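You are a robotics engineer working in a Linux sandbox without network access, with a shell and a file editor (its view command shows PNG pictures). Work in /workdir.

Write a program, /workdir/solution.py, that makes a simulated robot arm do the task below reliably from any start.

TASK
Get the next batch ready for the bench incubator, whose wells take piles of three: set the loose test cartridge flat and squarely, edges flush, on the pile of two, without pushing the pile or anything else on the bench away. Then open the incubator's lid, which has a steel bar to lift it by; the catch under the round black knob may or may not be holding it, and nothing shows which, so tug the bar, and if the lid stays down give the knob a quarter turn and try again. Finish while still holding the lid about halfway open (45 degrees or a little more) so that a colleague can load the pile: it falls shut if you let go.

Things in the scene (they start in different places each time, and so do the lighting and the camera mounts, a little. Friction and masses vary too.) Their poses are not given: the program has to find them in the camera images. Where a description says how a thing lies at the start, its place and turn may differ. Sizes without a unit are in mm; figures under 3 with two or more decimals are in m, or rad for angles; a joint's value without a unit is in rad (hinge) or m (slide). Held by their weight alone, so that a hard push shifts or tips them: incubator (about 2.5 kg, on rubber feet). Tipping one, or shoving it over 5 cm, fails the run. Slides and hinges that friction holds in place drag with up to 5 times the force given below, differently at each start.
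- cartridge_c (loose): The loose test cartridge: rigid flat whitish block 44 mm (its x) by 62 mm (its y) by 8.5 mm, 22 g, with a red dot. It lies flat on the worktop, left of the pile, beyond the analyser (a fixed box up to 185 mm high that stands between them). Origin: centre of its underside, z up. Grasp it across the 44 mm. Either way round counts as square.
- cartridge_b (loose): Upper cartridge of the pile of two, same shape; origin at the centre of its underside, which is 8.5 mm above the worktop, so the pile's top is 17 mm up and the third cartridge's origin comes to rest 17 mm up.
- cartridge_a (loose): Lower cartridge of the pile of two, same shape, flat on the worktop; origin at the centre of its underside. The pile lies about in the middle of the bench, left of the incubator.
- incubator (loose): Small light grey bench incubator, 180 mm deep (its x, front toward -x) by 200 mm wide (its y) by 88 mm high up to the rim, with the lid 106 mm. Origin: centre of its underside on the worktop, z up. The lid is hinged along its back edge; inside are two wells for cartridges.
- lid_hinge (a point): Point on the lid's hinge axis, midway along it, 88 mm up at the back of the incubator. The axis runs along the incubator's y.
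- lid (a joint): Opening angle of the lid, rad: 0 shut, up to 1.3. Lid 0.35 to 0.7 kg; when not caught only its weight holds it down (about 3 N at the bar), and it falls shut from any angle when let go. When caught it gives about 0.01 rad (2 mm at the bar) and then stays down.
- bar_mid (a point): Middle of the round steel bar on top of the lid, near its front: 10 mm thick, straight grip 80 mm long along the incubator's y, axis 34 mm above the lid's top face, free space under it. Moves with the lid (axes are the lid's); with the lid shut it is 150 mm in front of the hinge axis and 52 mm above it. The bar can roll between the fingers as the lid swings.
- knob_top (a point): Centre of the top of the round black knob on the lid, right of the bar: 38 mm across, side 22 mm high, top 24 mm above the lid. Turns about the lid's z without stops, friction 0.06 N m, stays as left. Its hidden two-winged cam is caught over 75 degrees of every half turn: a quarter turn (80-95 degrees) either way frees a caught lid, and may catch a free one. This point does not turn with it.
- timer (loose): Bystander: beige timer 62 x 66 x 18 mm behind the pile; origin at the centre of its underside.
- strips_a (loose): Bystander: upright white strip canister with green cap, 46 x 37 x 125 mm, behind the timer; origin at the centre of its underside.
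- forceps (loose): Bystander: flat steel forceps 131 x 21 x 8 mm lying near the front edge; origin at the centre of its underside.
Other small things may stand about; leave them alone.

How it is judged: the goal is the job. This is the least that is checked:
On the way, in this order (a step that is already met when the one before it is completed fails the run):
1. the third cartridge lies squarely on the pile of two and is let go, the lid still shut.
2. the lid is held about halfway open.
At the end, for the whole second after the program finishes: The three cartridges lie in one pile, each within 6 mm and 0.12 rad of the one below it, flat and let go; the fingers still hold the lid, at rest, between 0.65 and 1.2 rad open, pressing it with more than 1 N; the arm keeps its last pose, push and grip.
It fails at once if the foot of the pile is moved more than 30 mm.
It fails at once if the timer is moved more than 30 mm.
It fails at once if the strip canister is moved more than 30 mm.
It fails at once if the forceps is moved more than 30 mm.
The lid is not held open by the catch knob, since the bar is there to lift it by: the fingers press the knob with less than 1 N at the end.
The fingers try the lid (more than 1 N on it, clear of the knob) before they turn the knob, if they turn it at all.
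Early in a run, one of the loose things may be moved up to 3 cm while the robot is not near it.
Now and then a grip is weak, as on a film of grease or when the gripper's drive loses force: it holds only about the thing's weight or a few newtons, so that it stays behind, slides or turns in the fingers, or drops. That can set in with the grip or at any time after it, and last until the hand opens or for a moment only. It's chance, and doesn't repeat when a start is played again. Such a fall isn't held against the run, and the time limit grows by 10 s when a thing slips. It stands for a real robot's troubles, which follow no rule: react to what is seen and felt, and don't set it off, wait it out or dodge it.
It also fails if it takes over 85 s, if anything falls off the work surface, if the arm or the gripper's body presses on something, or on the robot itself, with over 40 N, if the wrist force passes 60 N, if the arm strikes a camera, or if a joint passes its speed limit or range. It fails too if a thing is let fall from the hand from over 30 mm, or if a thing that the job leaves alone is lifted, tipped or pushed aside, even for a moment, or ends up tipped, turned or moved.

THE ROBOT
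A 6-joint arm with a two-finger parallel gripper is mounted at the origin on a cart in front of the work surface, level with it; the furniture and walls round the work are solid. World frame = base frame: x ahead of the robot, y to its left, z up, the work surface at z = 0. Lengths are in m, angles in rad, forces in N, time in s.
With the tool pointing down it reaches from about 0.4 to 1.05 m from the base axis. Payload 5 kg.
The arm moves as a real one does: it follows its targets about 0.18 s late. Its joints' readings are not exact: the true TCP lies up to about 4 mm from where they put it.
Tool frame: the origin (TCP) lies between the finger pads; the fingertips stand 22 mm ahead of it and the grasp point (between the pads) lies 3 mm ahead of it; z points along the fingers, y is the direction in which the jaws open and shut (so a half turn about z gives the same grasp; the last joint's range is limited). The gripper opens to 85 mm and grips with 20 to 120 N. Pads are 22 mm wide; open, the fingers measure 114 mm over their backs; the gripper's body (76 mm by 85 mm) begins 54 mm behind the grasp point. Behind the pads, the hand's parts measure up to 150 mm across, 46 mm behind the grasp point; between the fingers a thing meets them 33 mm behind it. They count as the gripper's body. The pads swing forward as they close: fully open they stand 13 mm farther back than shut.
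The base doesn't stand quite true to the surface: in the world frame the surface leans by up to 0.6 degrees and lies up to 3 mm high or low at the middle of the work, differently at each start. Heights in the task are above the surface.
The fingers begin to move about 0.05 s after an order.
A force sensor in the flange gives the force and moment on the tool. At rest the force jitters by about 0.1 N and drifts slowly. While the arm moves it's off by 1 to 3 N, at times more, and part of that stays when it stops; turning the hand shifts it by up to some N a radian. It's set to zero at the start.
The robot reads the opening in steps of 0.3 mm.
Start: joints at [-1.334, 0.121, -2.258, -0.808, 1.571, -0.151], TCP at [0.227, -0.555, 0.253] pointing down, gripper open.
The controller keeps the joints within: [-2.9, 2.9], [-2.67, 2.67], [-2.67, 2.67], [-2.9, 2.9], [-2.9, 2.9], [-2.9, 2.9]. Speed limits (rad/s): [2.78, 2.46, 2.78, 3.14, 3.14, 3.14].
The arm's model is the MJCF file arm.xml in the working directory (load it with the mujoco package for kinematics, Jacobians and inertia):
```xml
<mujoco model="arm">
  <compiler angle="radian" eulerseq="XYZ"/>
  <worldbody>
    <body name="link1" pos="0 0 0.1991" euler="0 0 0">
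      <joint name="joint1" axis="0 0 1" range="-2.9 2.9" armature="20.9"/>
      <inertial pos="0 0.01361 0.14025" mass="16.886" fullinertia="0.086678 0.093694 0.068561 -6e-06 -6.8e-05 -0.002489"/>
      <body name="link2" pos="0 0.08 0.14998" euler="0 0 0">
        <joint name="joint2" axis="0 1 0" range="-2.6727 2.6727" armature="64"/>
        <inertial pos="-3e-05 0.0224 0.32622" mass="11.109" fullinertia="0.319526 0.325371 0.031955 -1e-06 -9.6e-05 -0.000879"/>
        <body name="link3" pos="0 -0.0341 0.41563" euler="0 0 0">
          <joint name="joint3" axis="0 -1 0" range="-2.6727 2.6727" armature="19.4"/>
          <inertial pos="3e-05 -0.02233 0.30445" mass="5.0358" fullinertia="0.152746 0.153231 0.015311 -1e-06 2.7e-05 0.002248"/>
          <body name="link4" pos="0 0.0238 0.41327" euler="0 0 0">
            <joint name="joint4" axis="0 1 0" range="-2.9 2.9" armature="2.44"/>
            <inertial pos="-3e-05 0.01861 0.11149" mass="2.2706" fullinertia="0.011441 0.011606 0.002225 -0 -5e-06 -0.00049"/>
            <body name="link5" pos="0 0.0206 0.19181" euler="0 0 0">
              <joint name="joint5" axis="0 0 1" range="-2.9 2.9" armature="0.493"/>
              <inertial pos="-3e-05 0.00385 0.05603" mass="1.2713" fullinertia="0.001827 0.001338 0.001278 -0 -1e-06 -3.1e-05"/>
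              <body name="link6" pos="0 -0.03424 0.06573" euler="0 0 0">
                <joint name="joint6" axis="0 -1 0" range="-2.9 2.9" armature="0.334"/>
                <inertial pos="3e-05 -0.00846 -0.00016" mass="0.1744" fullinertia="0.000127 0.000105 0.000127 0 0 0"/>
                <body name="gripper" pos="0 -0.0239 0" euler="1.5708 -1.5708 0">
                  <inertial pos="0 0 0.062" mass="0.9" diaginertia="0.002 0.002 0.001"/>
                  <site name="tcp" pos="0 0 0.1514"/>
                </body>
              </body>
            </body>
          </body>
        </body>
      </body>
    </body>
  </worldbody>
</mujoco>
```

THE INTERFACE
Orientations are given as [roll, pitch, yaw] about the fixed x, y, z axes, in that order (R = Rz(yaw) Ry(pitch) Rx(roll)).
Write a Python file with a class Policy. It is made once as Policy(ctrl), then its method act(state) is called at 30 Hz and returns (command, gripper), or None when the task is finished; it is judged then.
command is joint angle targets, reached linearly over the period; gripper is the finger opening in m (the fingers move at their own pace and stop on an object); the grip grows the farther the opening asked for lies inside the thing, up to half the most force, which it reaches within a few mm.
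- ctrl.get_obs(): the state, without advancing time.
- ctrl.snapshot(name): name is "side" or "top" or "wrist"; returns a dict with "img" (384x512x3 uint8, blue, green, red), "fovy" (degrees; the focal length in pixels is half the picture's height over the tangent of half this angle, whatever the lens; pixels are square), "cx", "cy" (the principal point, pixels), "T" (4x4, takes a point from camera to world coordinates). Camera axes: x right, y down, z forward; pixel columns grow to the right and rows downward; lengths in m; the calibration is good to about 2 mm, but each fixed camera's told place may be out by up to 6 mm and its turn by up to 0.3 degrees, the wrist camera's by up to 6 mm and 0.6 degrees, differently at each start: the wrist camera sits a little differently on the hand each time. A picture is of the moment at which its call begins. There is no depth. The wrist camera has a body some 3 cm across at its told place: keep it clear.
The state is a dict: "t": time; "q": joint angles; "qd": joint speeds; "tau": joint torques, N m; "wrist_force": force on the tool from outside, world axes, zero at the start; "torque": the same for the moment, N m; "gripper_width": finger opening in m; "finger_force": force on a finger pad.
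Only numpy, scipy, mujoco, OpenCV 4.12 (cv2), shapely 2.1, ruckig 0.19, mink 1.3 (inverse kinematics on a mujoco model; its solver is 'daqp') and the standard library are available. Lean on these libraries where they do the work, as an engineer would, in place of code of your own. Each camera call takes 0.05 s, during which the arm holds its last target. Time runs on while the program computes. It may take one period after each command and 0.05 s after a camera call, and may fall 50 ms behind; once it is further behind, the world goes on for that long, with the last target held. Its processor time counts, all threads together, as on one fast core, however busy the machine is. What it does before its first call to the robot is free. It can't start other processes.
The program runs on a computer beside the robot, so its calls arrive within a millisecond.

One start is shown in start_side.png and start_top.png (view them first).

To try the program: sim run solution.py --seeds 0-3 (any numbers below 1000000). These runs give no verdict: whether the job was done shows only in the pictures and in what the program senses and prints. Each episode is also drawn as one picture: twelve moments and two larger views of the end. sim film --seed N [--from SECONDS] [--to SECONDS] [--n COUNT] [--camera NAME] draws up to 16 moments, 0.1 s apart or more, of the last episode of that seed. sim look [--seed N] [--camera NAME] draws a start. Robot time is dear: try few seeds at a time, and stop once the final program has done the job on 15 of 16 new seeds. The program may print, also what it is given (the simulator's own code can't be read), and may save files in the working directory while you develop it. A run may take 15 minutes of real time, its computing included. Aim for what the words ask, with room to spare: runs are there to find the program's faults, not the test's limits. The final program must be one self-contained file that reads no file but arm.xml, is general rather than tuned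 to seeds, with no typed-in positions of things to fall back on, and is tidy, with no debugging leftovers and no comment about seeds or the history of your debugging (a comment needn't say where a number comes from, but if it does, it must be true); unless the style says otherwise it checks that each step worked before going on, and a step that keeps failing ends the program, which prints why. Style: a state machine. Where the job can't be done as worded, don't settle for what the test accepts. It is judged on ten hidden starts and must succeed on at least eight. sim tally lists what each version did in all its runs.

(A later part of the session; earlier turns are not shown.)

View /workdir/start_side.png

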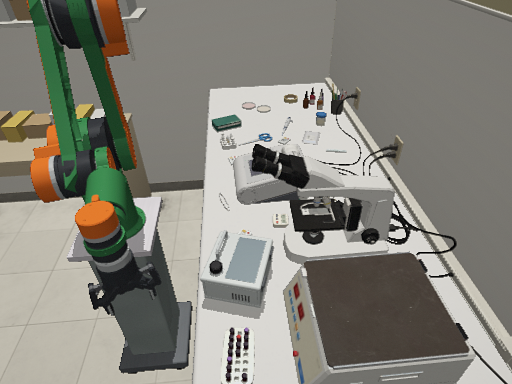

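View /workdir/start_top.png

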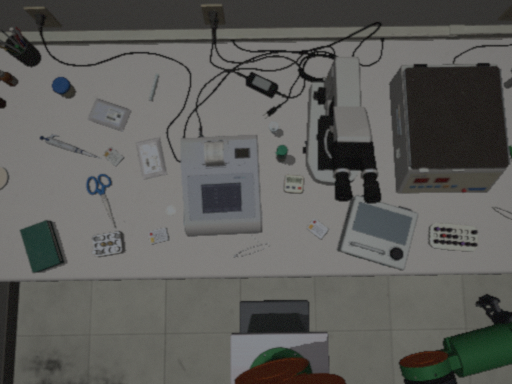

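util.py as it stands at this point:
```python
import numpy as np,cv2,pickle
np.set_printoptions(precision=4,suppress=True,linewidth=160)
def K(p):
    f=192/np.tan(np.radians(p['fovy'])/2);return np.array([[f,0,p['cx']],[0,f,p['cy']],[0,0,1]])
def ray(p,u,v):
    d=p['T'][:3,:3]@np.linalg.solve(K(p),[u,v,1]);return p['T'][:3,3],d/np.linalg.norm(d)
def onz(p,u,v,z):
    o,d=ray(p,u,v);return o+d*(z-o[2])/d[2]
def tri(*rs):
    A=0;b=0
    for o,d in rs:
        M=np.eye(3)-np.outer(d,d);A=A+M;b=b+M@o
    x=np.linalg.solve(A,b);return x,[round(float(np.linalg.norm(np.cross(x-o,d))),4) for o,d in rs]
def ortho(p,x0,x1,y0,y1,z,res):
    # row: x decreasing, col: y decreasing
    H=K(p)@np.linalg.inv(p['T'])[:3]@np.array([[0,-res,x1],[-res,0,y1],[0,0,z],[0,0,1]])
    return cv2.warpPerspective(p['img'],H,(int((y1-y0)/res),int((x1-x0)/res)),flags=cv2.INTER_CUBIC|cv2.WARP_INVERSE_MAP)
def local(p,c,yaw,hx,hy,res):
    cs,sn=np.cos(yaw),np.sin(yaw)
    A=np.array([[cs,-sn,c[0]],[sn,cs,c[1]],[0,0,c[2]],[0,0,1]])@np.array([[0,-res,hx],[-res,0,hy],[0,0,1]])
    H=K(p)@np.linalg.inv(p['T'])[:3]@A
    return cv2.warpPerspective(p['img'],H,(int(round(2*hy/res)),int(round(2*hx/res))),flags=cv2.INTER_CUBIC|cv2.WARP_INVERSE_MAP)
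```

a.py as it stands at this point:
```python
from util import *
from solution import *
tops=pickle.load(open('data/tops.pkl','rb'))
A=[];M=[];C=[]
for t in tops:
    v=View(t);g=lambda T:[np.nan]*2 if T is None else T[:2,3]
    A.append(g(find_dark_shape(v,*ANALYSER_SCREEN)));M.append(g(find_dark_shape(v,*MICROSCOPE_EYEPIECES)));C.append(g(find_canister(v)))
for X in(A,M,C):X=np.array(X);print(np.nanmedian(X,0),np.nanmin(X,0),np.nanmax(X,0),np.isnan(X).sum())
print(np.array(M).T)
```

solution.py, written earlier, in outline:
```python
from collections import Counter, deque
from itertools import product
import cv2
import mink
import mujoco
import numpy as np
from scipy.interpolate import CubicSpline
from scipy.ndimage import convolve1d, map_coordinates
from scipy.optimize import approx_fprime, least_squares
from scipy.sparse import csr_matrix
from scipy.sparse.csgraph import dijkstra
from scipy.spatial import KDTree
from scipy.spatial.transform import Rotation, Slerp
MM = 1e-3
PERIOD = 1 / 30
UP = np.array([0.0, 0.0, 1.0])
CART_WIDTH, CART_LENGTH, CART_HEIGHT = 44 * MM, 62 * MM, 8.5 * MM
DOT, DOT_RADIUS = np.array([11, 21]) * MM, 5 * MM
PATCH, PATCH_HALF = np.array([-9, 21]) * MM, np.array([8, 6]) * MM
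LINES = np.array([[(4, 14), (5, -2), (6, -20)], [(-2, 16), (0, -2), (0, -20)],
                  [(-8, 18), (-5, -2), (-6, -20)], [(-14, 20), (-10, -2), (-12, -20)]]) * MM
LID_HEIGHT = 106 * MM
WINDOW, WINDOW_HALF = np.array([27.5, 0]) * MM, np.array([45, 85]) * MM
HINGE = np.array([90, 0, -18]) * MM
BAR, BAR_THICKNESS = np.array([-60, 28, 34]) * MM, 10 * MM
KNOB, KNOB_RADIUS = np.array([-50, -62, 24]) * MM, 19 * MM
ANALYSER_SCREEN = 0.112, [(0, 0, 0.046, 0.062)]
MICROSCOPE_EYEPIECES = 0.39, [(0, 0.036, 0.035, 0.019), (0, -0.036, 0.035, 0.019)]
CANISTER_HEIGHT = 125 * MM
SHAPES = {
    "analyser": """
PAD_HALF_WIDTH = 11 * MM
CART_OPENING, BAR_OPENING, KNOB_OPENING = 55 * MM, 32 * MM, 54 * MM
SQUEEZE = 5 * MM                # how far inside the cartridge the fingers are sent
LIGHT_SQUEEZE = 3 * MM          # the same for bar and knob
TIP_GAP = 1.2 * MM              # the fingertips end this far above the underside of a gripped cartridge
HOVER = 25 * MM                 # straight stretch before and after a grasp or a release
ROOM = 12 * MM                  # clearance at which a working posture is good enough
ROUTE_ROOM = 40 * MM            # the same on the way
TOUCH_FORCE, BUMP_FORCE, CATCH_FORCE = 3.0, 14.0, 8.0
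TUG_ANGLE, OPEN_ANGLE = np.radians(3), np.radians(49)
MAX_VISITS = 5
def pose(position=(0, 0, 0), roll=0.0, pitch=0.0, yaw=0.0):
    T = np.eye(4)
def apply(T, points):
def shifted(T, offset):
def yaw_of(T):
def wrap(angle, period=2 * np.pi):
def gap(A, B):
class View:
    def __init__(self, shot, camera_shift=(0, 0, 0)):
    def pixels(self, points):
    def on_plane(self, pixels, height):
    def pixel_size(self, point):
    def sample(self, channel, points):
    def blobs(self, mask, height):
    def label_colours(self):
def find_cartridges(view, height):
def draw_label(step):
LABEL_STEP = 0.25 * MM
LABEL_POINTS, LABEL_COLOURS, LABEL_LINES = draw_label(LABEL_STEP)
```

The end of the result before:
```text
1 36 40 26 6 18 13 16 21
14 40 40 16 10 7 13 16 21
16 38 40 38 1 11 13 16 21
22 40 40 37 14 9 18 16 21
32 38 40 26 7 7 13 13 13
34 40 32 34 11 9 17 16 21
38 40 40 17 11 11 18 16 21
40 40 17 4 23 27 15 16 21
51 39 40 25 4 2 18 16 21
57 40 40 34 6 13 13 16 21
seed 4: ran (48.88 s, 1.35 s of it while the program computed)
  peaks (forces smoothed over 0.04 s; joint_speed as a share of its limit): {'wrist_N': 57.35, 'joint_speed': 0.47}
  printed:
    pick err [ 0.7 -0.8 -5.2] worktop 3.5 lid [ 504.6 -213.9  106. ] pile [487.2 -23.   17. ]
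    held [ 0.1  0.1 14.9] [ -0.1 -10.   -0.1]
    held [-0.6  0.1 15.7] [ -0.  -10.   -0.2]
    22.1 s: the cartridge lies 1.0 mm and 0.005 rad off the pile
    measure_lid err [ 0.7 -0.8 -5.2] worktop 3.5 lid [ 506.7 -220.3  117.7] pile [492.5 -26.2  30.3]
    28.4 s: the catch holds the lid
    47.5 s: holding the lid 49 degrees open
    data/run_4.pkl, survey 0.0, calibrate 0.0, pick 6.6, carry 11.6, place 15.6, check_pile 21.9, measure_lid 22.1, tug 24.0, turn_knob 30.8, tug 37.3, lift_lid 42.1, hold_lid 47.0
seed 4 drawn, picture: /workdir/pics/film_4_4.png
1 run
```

```bash
cd /workdir; python3 plot.py 4
```

View /workdir/m.png

View /workdir/m2.png

View /workdir/pics/film_4_4.png

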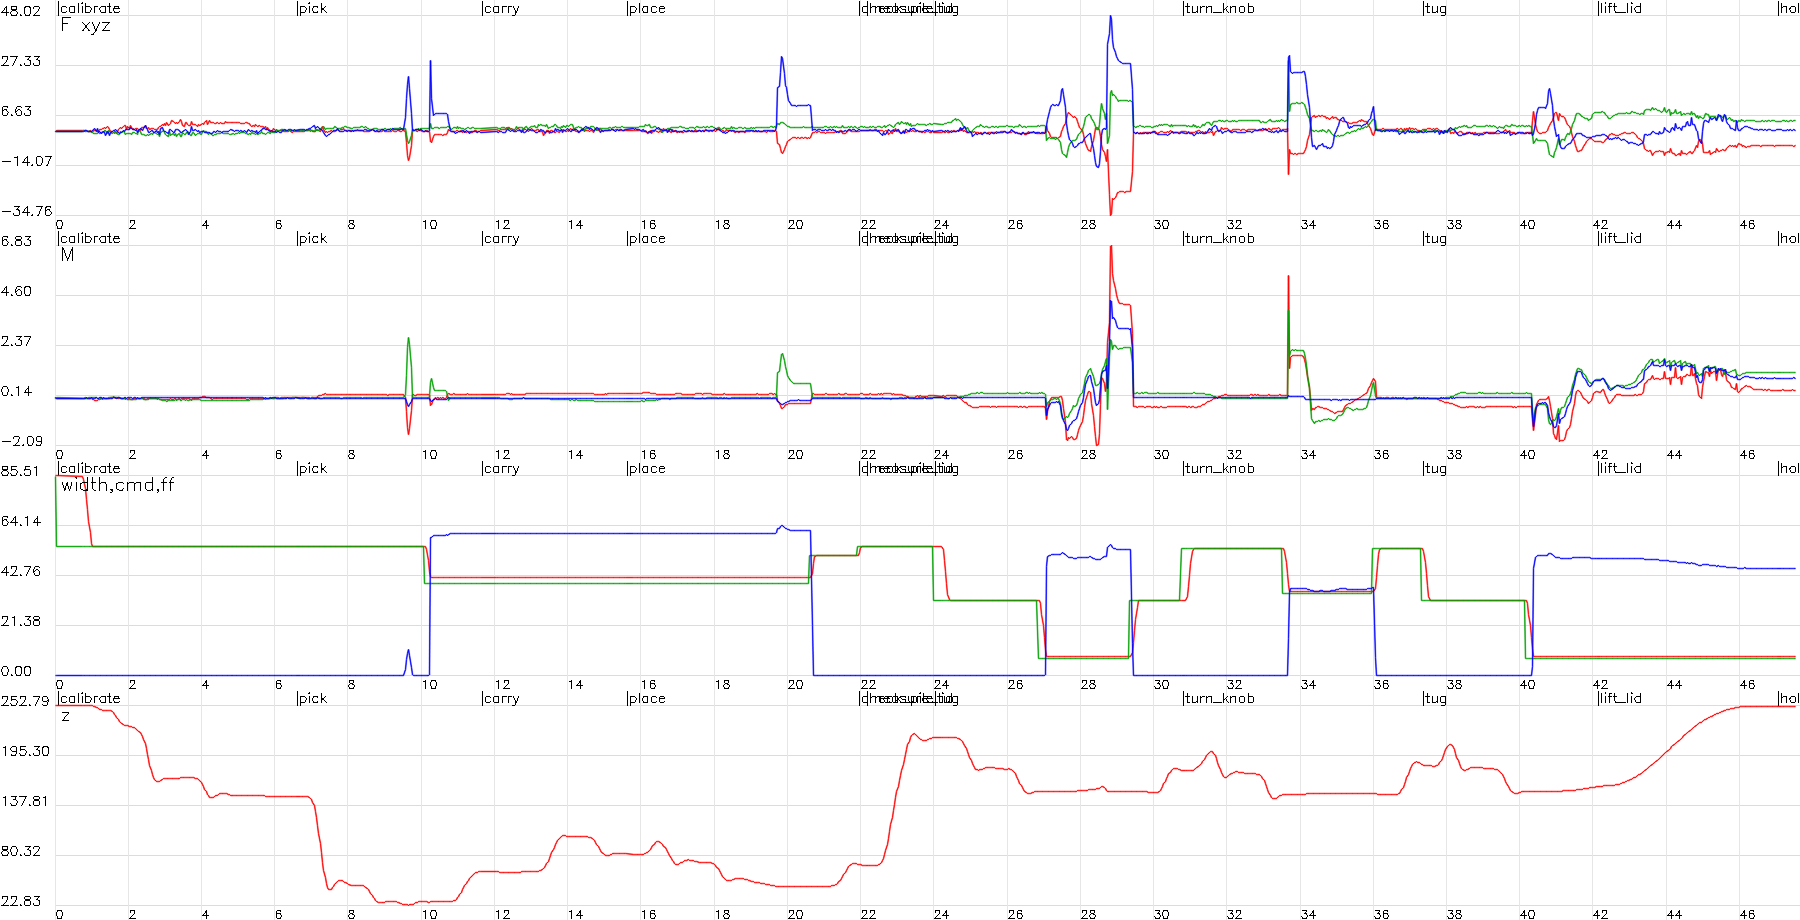

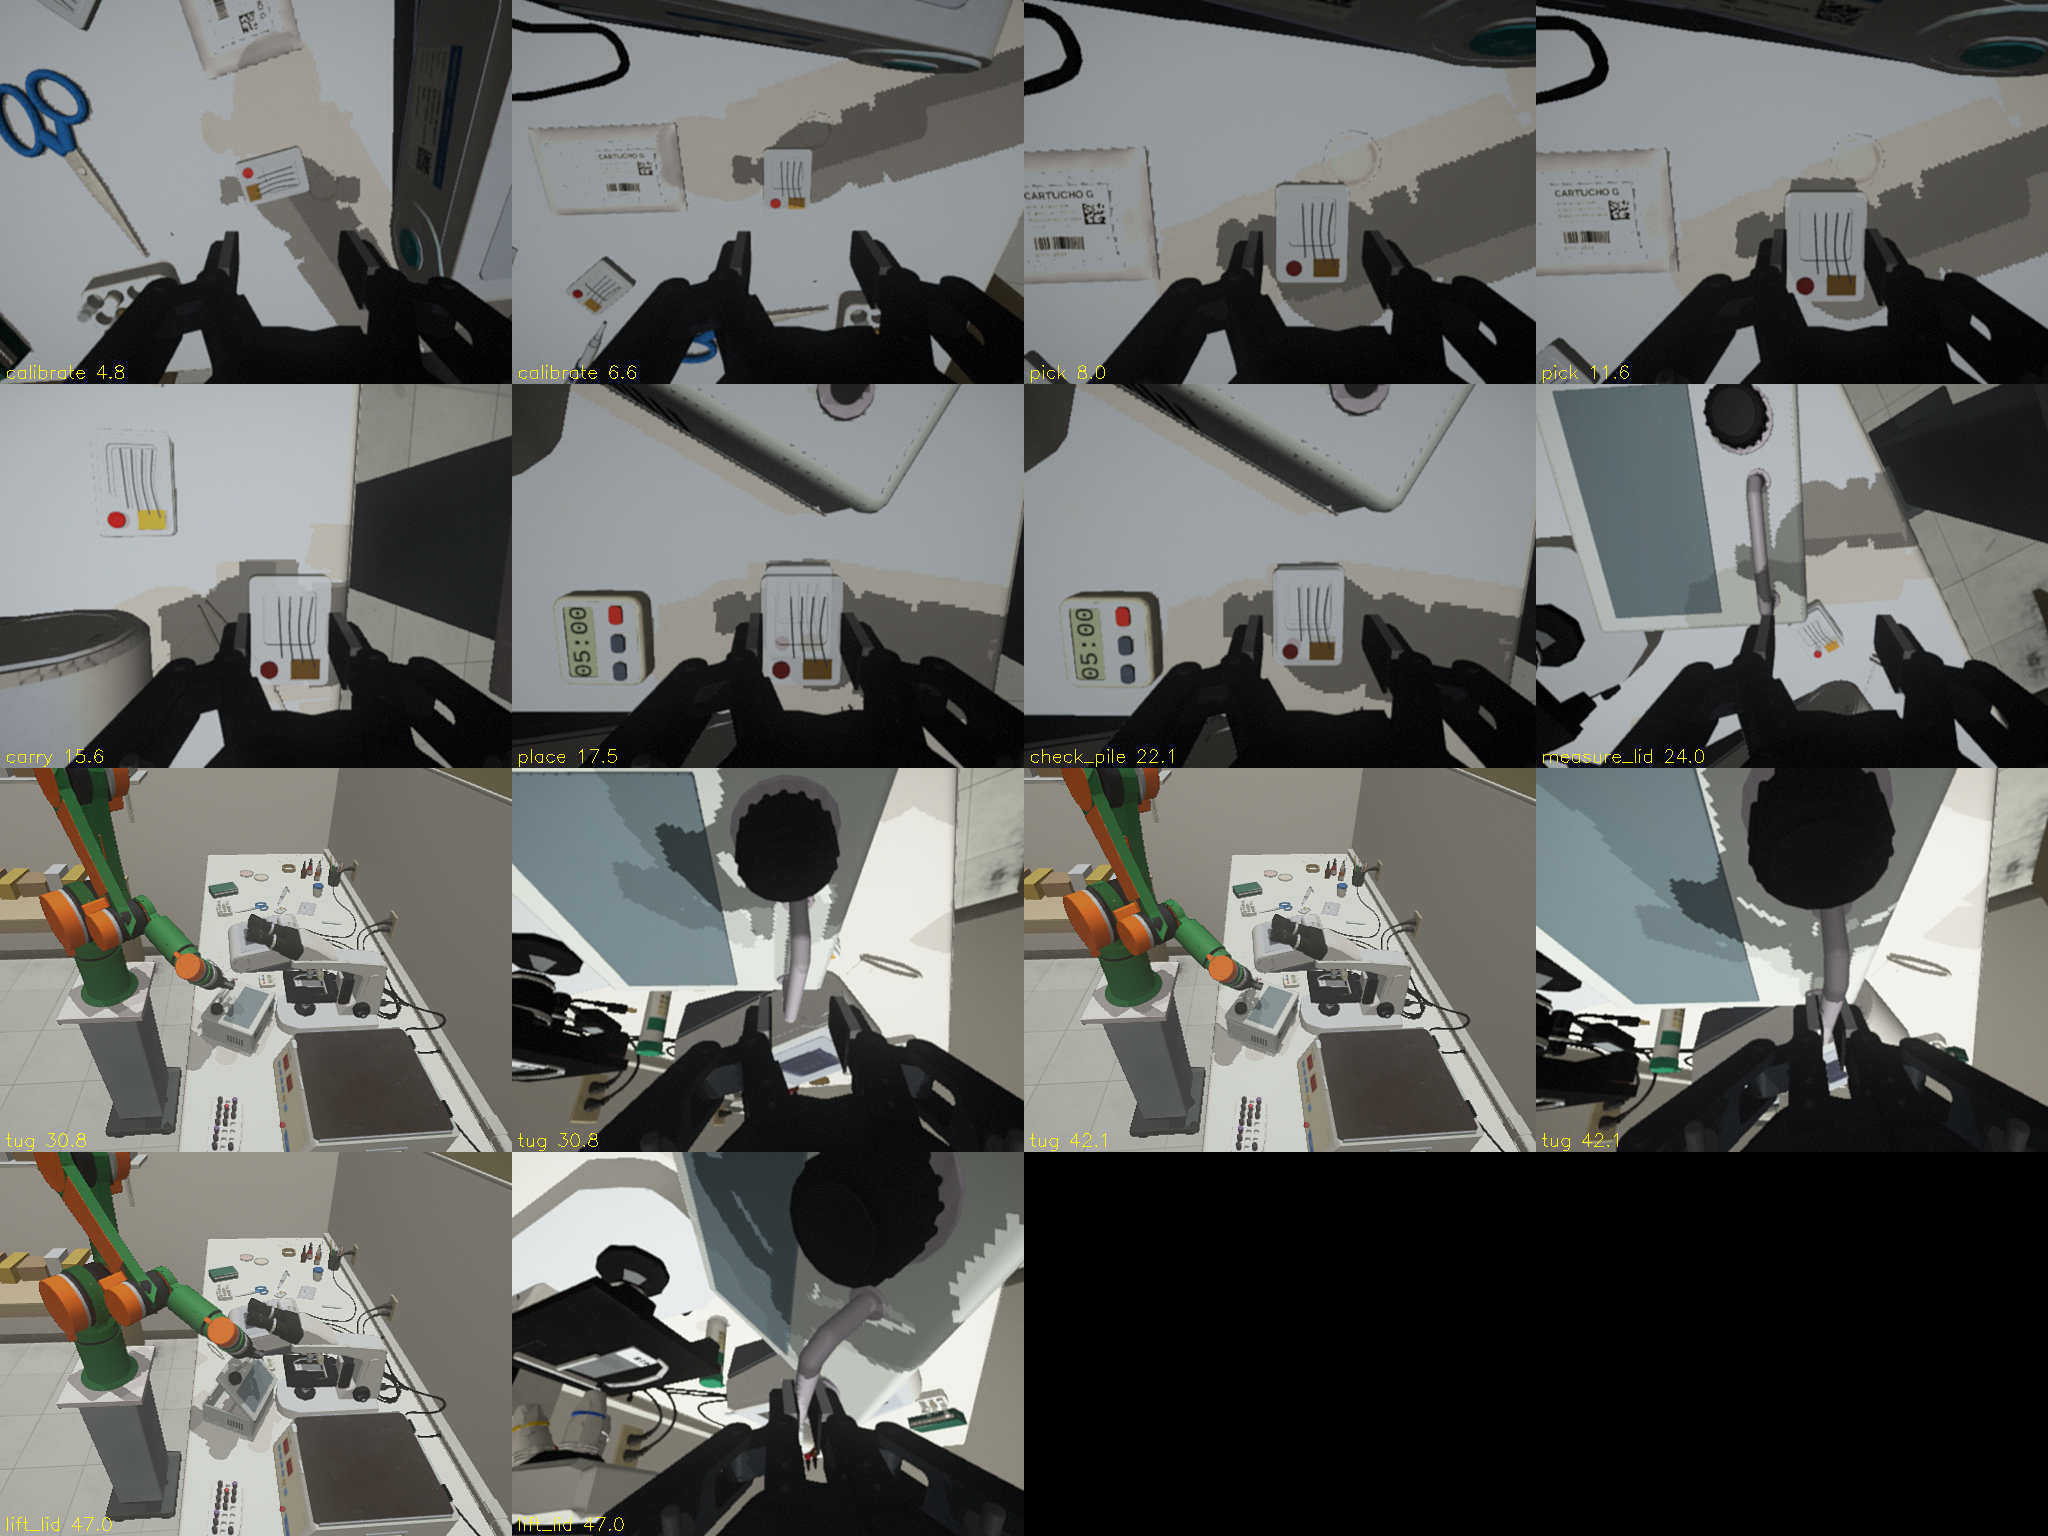

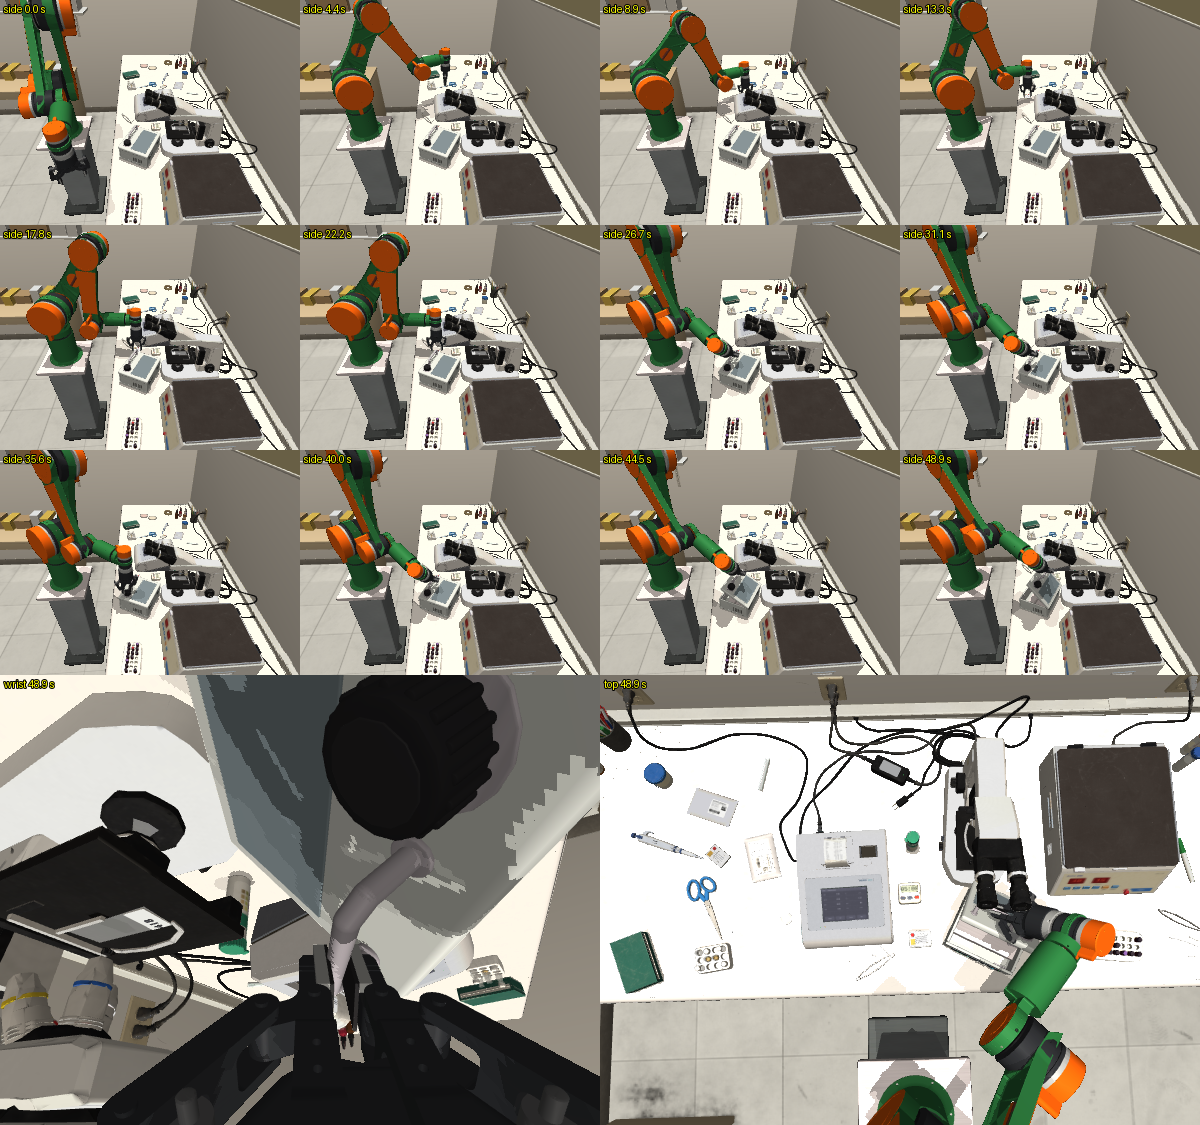

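```bash
cd /workdir; cat > a.py <<'E'
from util import *
from solution import *
shots,log,things=pickle.load(open('data/run_4.pkl','rb'));arm=Arm()
for a,b in((9.3,10.5),(19.5,20.0),(32.5,33.9)):
  for l in log:
    if a<l['t']<b:print('%.2f'%l['t'],(arm.tool(l['cmd'])[:3,3]*1e3).round(2),(arm.tool(l['q'])[:3,3]*1e3).round(2),l['wrist_force'].round(1),round(l['gripper_width']*1e3,1),round(l['finger_force']))
  print()
E
python3 a.py
cat > ba.py <<'E'
from util import *
from solution import *
import solution as S
shots,log,things=pickle.load(open('data/run_4.pkl','rb'))
o,l=pickle.load(open('data/p1_265019.pkl','rb'))
w=[p for p in o if p['name']=='wrist'];r=[p for p in shots if p['name']=='wrist']
mp=np.array([(11,21),(-9,21),(-9,27),(0,0),(6,-20),(-12,-20)])*MM
obs=[]
for p,k in [(w[2],0),(w[3],0),(w[4],0),(r[0],0),(r[1],0),(r[2],0),(w[1],1),(r[4],1)]:
    v=View(p);f=min(see_cartridges(v,.01),key=lambda T:np.linalg.norm(T[:2,3]-[(.567,.43),(.49,-.027)][k])+9*(T[2,3]>.04));print(k,f[:3,3]);obs.append((p,k,v.pixels(apply(f,mp)),f))
pts,nrm=window_outline(3*MM);eo=[]
for p in (w[0],w[1],r[7],r[8]):
    v=View(p);lid=fit_lid(v,shifted(things['lid'],(0,0,-.005)));print('lid',None if lid is None else lid[:3,3])
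    if lid is None:continue
    off=np.linspace(-.003,.003,121);pr=apply(lid,pts[:,None]+off[:,None]*nrm[:,None]);prof=v.sample(cv2.GaussianBlur(v.grey,None,.8),pr)
    half=(prof[:,0]+prof[:,-1])/2;k=np.abs(prof-half[:,None]).argmin(1);uv=v.pixels(pr[np.arange(len(pts)),k])
    g=(prof[:,-1]-prof[:,0]>20)&(prof.min(1)>35)&(uv>3).all(1)&(uv<[508,380]).all(1);eo.append((p,uv[g],g));L0=lid
def view(p,x):
    v=View.__new__(View);v.focal=K(p)[0,0];v.centre=np.array([p['cx'],p['cy']]);v.camera=p['T']@pose(x[:3]*MM,*(x[3:6]/300));v.from_world=np.linalg.inv(v.camera);return v
F0=[obs[0][3],obs[-1][3]]
def res(x):
    R=[x[:6]*.05]
    for p,k,uv,_ in obs:R.append((view(p,x).pixels(apply(F0[k]@pose(x[6+4*k:9+4*k]*MM,yaw=x[9+4*k]/100),mp*(1+x[20]/100)))-uv).ravel()*2)
    L=L0@pose(x[14:17]*MM,yaw=x[17]/100)
    for p,uv,g in eo:
        q=apply(np.linalg.inv(L),view(p,x).on_plane(uv,L[2,3]))[:,:2];R.append((((q-pts[g])*nrm[g]).sum(1)/MM-np.abs(nrm[g])@x[18:20])*.7)
    return np.concatenate(R)
f=least_squares(res,np.zeros(21),loss='soft_l1',diff_step=None);x=f.x;print(x.round(2),np.median(np.abs(f.fun)))
L=L0@pose(x[14:17]*MM,yaw=x[17]/100);print('z',[F0[k][2,3]+x[8+4*k]*MM for k in(0,1)],L[:3,3],np.degrees(yaw_of(L)),np.degrees(yaw_of(things['lid'])),'half',WINDOW_HALF/MM+x[18:20])
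ims=[]
for p in (w[0],w[1],r[7]):
    q=dict(p,T=view(p,x).camera);i=local(q,apply(L,[-.03,0,0]),yaw_of(L),.13,.11,.00033)
    px=lambda a,b:(int((.11-b)/.00033),int((.13-a-.03)/.00033))
    cv2.rectangle(i,px(.09,.1),px(-.09,-.1),(255,0,0));cv2.circle(i,px(*KNOB[:2]),70,(0,0,255))
    for y in(-.02,.076):cv2.circle(i,px(-.06,y),26,(0,0,255))
    ims.append(i)
cv2.imwrite('m.png',np.hstack(ims))
E
python3 ba.py
```

View /workdir/m.png

```text
9.32 [575.66 414.08  23.42] [576.24 414.44  26.5 ] [-0.1  0.9  0.8] 55.0 0
9.36 [575.66 414.08  23.15] [576.18 414.43  26.08] [0.1 0.9 0.7] 55.0 0
9.39 [575.66 414.08  22.88] [576.06 414.33  25.53] [0.  0.9 0.6] 55.0 0
9.43 [575.66 414.08  22.62] [575.92 414.28  24.95] [-0.1  1.3  0.6] 55.0 0
9.46 [575.66 414.08  22.35] [575.87 414.2   24.47] [-0.1  0.7  0.9] 55.0 0
9.49 [575.66 414.08  22.08] [575.69 414.12  23.88] [0.1 1.1 0.7] 55.0 0
9.53 [575.66 414.08  21.82] [575.67 414.08  23.48] [0.2 0.7 0.7] 55.0 0
9.56 [575.66 414.08  23.13] [575.62 414.07  23.13] [-0.1  0.9  5.5] 55.0 3
9.59 [575.66 414.08  26.23] [575.73 414.08  22.93] [-4.6 -1.3 13.6] 55.0 7
9.62 [575.66 414.08  26.23] [575.86 414.17  22.88] [-10.3  -4.   19.2] 55.0 9
9.66 [575.66 414.08  26.23] [575.91 414.19  22.83] [-12.3  -5.2  22.7] 55.0 11
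9.69 [575.66 414.08  26.23] [575.93 414.17  22.9 ] [-10.8  -4.5  17.7] 55.0 8
9.72 [575.66 414.08  26.23] [575.88 414.19  23.08] [-6.1 -1.8  7.1] 55.0 3
9.76 [575.66 414.08  26.23] [575.92 414.22  23.45] [0.1 0.6 0.2] 55.0 0
9.79 [575.66 414.08  26.23] [575.99 414.23  23.91] [0.3 0.4 0.2] 55.0 0
9.82 [575.66 414.08  26.23] [576.22 414.35  24.59] [0.4 0.3 0.1] 55.0 0
9.86 [575.66 414.08  26.23] [576.41 414.48  25.26] [0.1 0.6 0.5] 55.0 0
9.89 [575.66 414.08  26.23] [576.64 414.62  25.92] [-0.2  0.6  0.5] 55.0 0
9.93 [575.66 414.08  26.23] [576.75 414.69  26.39] [0.1 1.1 0.4] 55.0 0
9.96 [575.66 414.08  26.23] [576.77 414.73  26.73] [0.1 0.7 0.3] 55.0 0
9.99 [575.66 414.08  26.23] [576.71 414.65  26.84] [0.1 1.  0.5] 55.0 0
10.03 [575.66 414.08  26.23] [576.54 414.56  26.82] [-0.2  0.9  0.3] 55.0 0
10.06 [575.66 414.08  26.23] [576.36 414.47  26.71] [-0.1  1.2 -0.1] 55.0 0
10.09 [575.66 414.08  26.23] [576.17 414.32  26.52] [-0.1  0.9 -0. ] 55.0 0
10.12 [575.66 414.08  26.23] [576.02 414.25  26.43] [-0.   1.1  0.1] 55.0 0
10.16 [575.66 414.08  26.23] [575.94 414.15  26.33] [ 0.   1.1 -0. ] 53.5 0
10.19 [575.66 414.08  26.23] [575.84 414.14  26.26] [-0.1  1.1 -0. ] 49.0 0
10.22 [575.66 414.08  26.23] [575.81 414.13  26.27] [-0.3  0.9  0.3] 44.3 0
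10.26 [575.66 414.08  26.23] [576.   414.25  26.53] [-4.2  3.1 29.1] 42.2 59
10.29 [575.66 414.08  26.23] [576.04 414.29  26.67] [-4.9  1.1 13.6] 41.9 59
10.32 [575.66 414.08  26.23] [576.02 414.23  26.67] [-2.1  0.9  6.6] 41.9 60
10.36 [575.66 414.08  26.23] [576.05 414.26  26.72] [-1.5  1.2  6.8] 41.9 60
10.39 [575.66 414.08  26.23] [576.04 414.27  26.71] [-1.4  1.4  7.2] 41.9 60
10.43 [575.66 414.08  26.23] [576.02 414.27  26.68] [-1.4  1.5  7.1] 41.9 60
10.46 [575.66 414.08  26.23] [576.03 414.26  26.7 ] [-1.6  1.5  7.1] 41.9 60
10.49 [575.66 414.08  26.23] [576.04 414.25  26.69] [-1.4  1.2  7.2] 41.9 60

19.51 [491.84 -23.36  44.37] [491.88 -23.37  46.09] [-0.3  1.5  0.3] 41.9 61
19.54 [491.84 -23.36  44.11] [491.88 -23.34  45.8 ] [-0.1  1.7  0.2] 41.9 61
19.57 [491.84 -23.36  43.84] [491.85 -23.34  45.51] [-0.2  1.8  0.3] 41.9 61
19.61 [491.84 -23.36  43.57] [491.8  -23.35  45.19] [-0.   1.7  0.2] 41.9 61
19.64 [491.84 -23.36  43.31] [491.83 -23.34  44.93] [ 0.   1.8 -0. ] 41.9 61
19.68 [491.84 -23.36  43.04] [491.82 -23.33  44.67] [0.1 1.6 0.4] 41.9 61
19.71 [491.84 -23.36  42.77] [491.82 -23.34  44.4 ] [-0.3  2.1  1.9] 41.9 61
19.74 [491.84 -23.36  44.27] [491.93 -23.36  44.27] [-5.3  3.1 17.9] 41.9 63
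19.77 [491.84 -23.36  44.27] [492.15 -23.4   44.32] [-5.6  2.6 18.2] 41.9 63
19.81 [491.84 -23.36  44.27] [492.27 -23.42  44.24] [-7.3  3.4 24.3] 41.9 63
19.84 [491.84 -23.36  44.27] [492.37 -23.43  44.22] [-9.   3.6 30.8] 41.9 64
19.88 [491.84 -23.36  44.27] [492.39 -23.43  44.22] [-9.2  3.6 30.1] 41.9 64
19.91 [491.84 -23.36  44.27] [492.41 -23.46  44.26] [-7.7  2.9 23.9] 41.9 63
19.94 [491.84 -23.36  44.27] [492.38 -23.45  44.28] [-6.2  2.5 18.7] 41.9 63
19.98 [491.84 -23.36  44.27] [492.41 -23.44  44.3 ] [-5.4  2.3 17.8] 41.9 63

32.52 [ 434.27 -253.38  173.41] [ 434.33 -253.7   174.08] [ 0.4  4.4 -0.7] 54.1 0
32.55 [ 434.27 -253.38  173.39] [ 434.3  -253.61  173.86] [ 0.3  4.2 -0.3] 54.1 0
32.58 [ 434.27 -253.38  173.28] [ 434.27 -253.53  173.67] [ 0.8  4.2 -0.3] 54.1 0
32.62 [ 434.27 -253.39  172.98] [ 434.26 -253.48  173.54] [ 0.6  4.2 -0.2] 54.1 0
32.65 [ 434.28 -253.39  172.39] [ 434.25 -253.47  173.48] [ 0.5  4.4 -0.2] 54.1 0
32.68 [ 434.29 -253.4   171.41] [ 434.27 -253.46  173.47] [ 0.7  4.2 -0.4] 54.1 0
32.72 [ 434.31 -253.42  169.98] [ 434.29 -253.47  173.46] [ 0.8  4.4 -0.2] 54.1 0
32.75 [ 434.33 -253.43  168.07] [ 434.35 -253.5   173.48] [0.7 4.3 0.1] 54.1 0
32.78 [ 434.35 -253.45  165.72] [ 434.48 -253.62  173.48] [0.4 4.2 0.2] 54.1 0
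32.82 [ 434.36 -253.46  163.05] [ 434.67 -253.76  173.39] [0.2 4.4 0.2] 54.1 0
32.85 [ 434.37 -253.47  160.22] [ 434.97 -253.97  173.18] [0.  4.5 0.3] 54.1 0
32.88 [ 434.36 -253.46  157.44] [ 435.31 -254.24  172.69] [0.2 4.2 0.6] 54.1 0
32.92 [ 434.34 -253.44  154.92] [ 435.67 -254.55  171.81] [0.1 3.5 0.4] 54.1 0
32.95 [ 434.32 -253.43  152.79] [ 435.97 -254.82  170.41] [0.2 3.4 0.5] 54.1 0
32.98 [ 434.3  -253.41  151.12] [ 436.19 -254.99  168.42] [0.1 3.9 0.9] 54.1 0
33.02 [ 434.29 -253.4   149.92] [ 436.21 -255.02  165.85] [0.6 3.5 0.6] 54.1 0
33.05 [ 434.28 -253.39  149.14] [ 435.94 -254.79  162.68] [0.8 3.4 0.7] 54.1 0
33.08 [ 434.27 -253.39  148.7 ] [ 435.45 -254.37  159.15] [0.1 3.5 0.7] 54.1 0
33.12 [ 434.27 -253.38  148.49] [ 434.81 -253.82  155.53] [0.7 4.  0. ] 54.1 0
33.15 [ 434.27 -253.38  148.42] [ 434.11 -253.19  152.11] [ 1.   4.2 -0.2] 54.1 0
33.18 [ 434.27 -253.38  148.41] [ 433.47 -252.67  149.23] [ 0.6  4.6 -0.2] 54.1 0
33.22 [ 434.27 -253.38  148.41] [ 432.95 -252.23  146.97] [ 0.4  4.1 -0.7] 54.1 0
33.25 [ 434.27 -253.38  148.41] [ 432.71 -252.    145.59] [ 1.2  3.8 -0.3] 54.1 0
33.28 [ 434.27 -253.38  148.41] [ 432.67 -251.98  145.  ] [ 0.9  4.  -0.5] 54.1 0
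33.32 [ 434.27 -253.38  148.41] [ 432.82 -252.13  145.09] [ 1.2  4.1 -0.1] 54.1 0
33.35 [ 434.27 -253.38  148.41] [ 433.18 -252.41  145.76] [1.1 4.3 0.1] 54.1 0
33.38 [ 434.27 -253.38  148.41] [ 433.53 -252.71  146.6 ] [ 1.1  3.8 -0.4] 54.1 0
33.42 [ 434.27 -253.38  148.41] [ 433.86 -253.    147.49] [ 1.3  4.3 -0.6] 54.1 0
33.45 [ 434.27 -253.38  148.41] [ 434.2  -253.27  148.38] [1.  4.1 0.1] 54.1 0
33.48 [ 434.27 -253.38  148.41] [ 434.44 -253.51  149.12] [ 0.3  4.6 -0.2] 54.1 0
33.52 [ 434.27 -253.38  148.41] [ 434.65 -253.69  149.69] [0.6 4.3 0. ] 54.1 0
33.55 [ 434.27 -253.38  148.41] [ 434.75 -253.74  150.  ] [0.8 4.5 0. ] 54.1 0
33.58 [ 434.27 -253.38  148.41] [ 434.81 -253.79  150.11] [ 0.8  4.  -0. ] 52.6 0
33.62 [ 434.27 -253.38  148.41] [ 434.79 -253.8   150.12] [ 0.8  4.3 -0.2] 48.1 0
33.65 [ 434.27 -253.38  148.41] [ 434.78 -253.78  150.07] [ 0.9  4.3 -0.3] 43.4 0
33.68 [ 434.27 -253.38  148.41] [ 434.74 -253.66  149.97] [-17.8  29.2  30.4] 38.6 16
33.72 [ 434.27 -253.38  148.41] [ 434.91 -253.82  150.17] [-7.8  8.2 31.3] 35.9 35
33.75 [ 434.27 -253.38  148.41] [ 434.95 -253.97  150.35] [-9.3 11.1 24.5] 35.9 37
33.78 [ 434.27 -253.38  148.41] [ 434.98 -254.01  150.41] [-9.4 11.6 24. ] 35.9 37
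33.82 [ 434.27 -253.38  148.41] [ 434.96 -254.    150.37] [-9.6 11.4 24.2] 35.9 37
33.85 [ 434.27 -253.38  148.41] [ 434.99 -253.99  150.38] [-9.5 11.5 24.2] 35.9 37
33.88 [ 434.27 -253.38  148.41] [ 434.97 -253.99  150.37] [-9.3 11.5 24.3] 35.9 37

0 [0.5669 0.4284 0.005 ]
0 [0.567  0.4287 0.0067]
0 [0.5664 0.4287 0.0065]
0 [0.5759 0.4115 0.0075]
0 [0.5758 0.4128 0.0062]
0 [0.5754 0.4115 0.0063]
1 [ 0.4901 -0.0274  0.0155]
1 [ 0.49   -0.0258  0.0176]
lid [ 0.5051 -0.2202  0.1112]
lid None
lid [ 0.5063 -0.2194  0.1126]
lid [ 0.5076 -0.2182  0.1116]
[ 3.84  8.49 -9.93  1.21 -4.57  9.63  4.04 -8.57  3.38 -3.42  1.58  1.88  2.17 -3.1   1.91  1.51  4.56 -2.93  2.01  2.15  4.92] 0.21857095484285327
z [np.float64(0.008422375835431657), np.float64(0.019722064315787918)] [ 0.51   -0.2177  0.1162] -28.552075897812927 -26.598001455974053 half [47.0132 87.1548]
```

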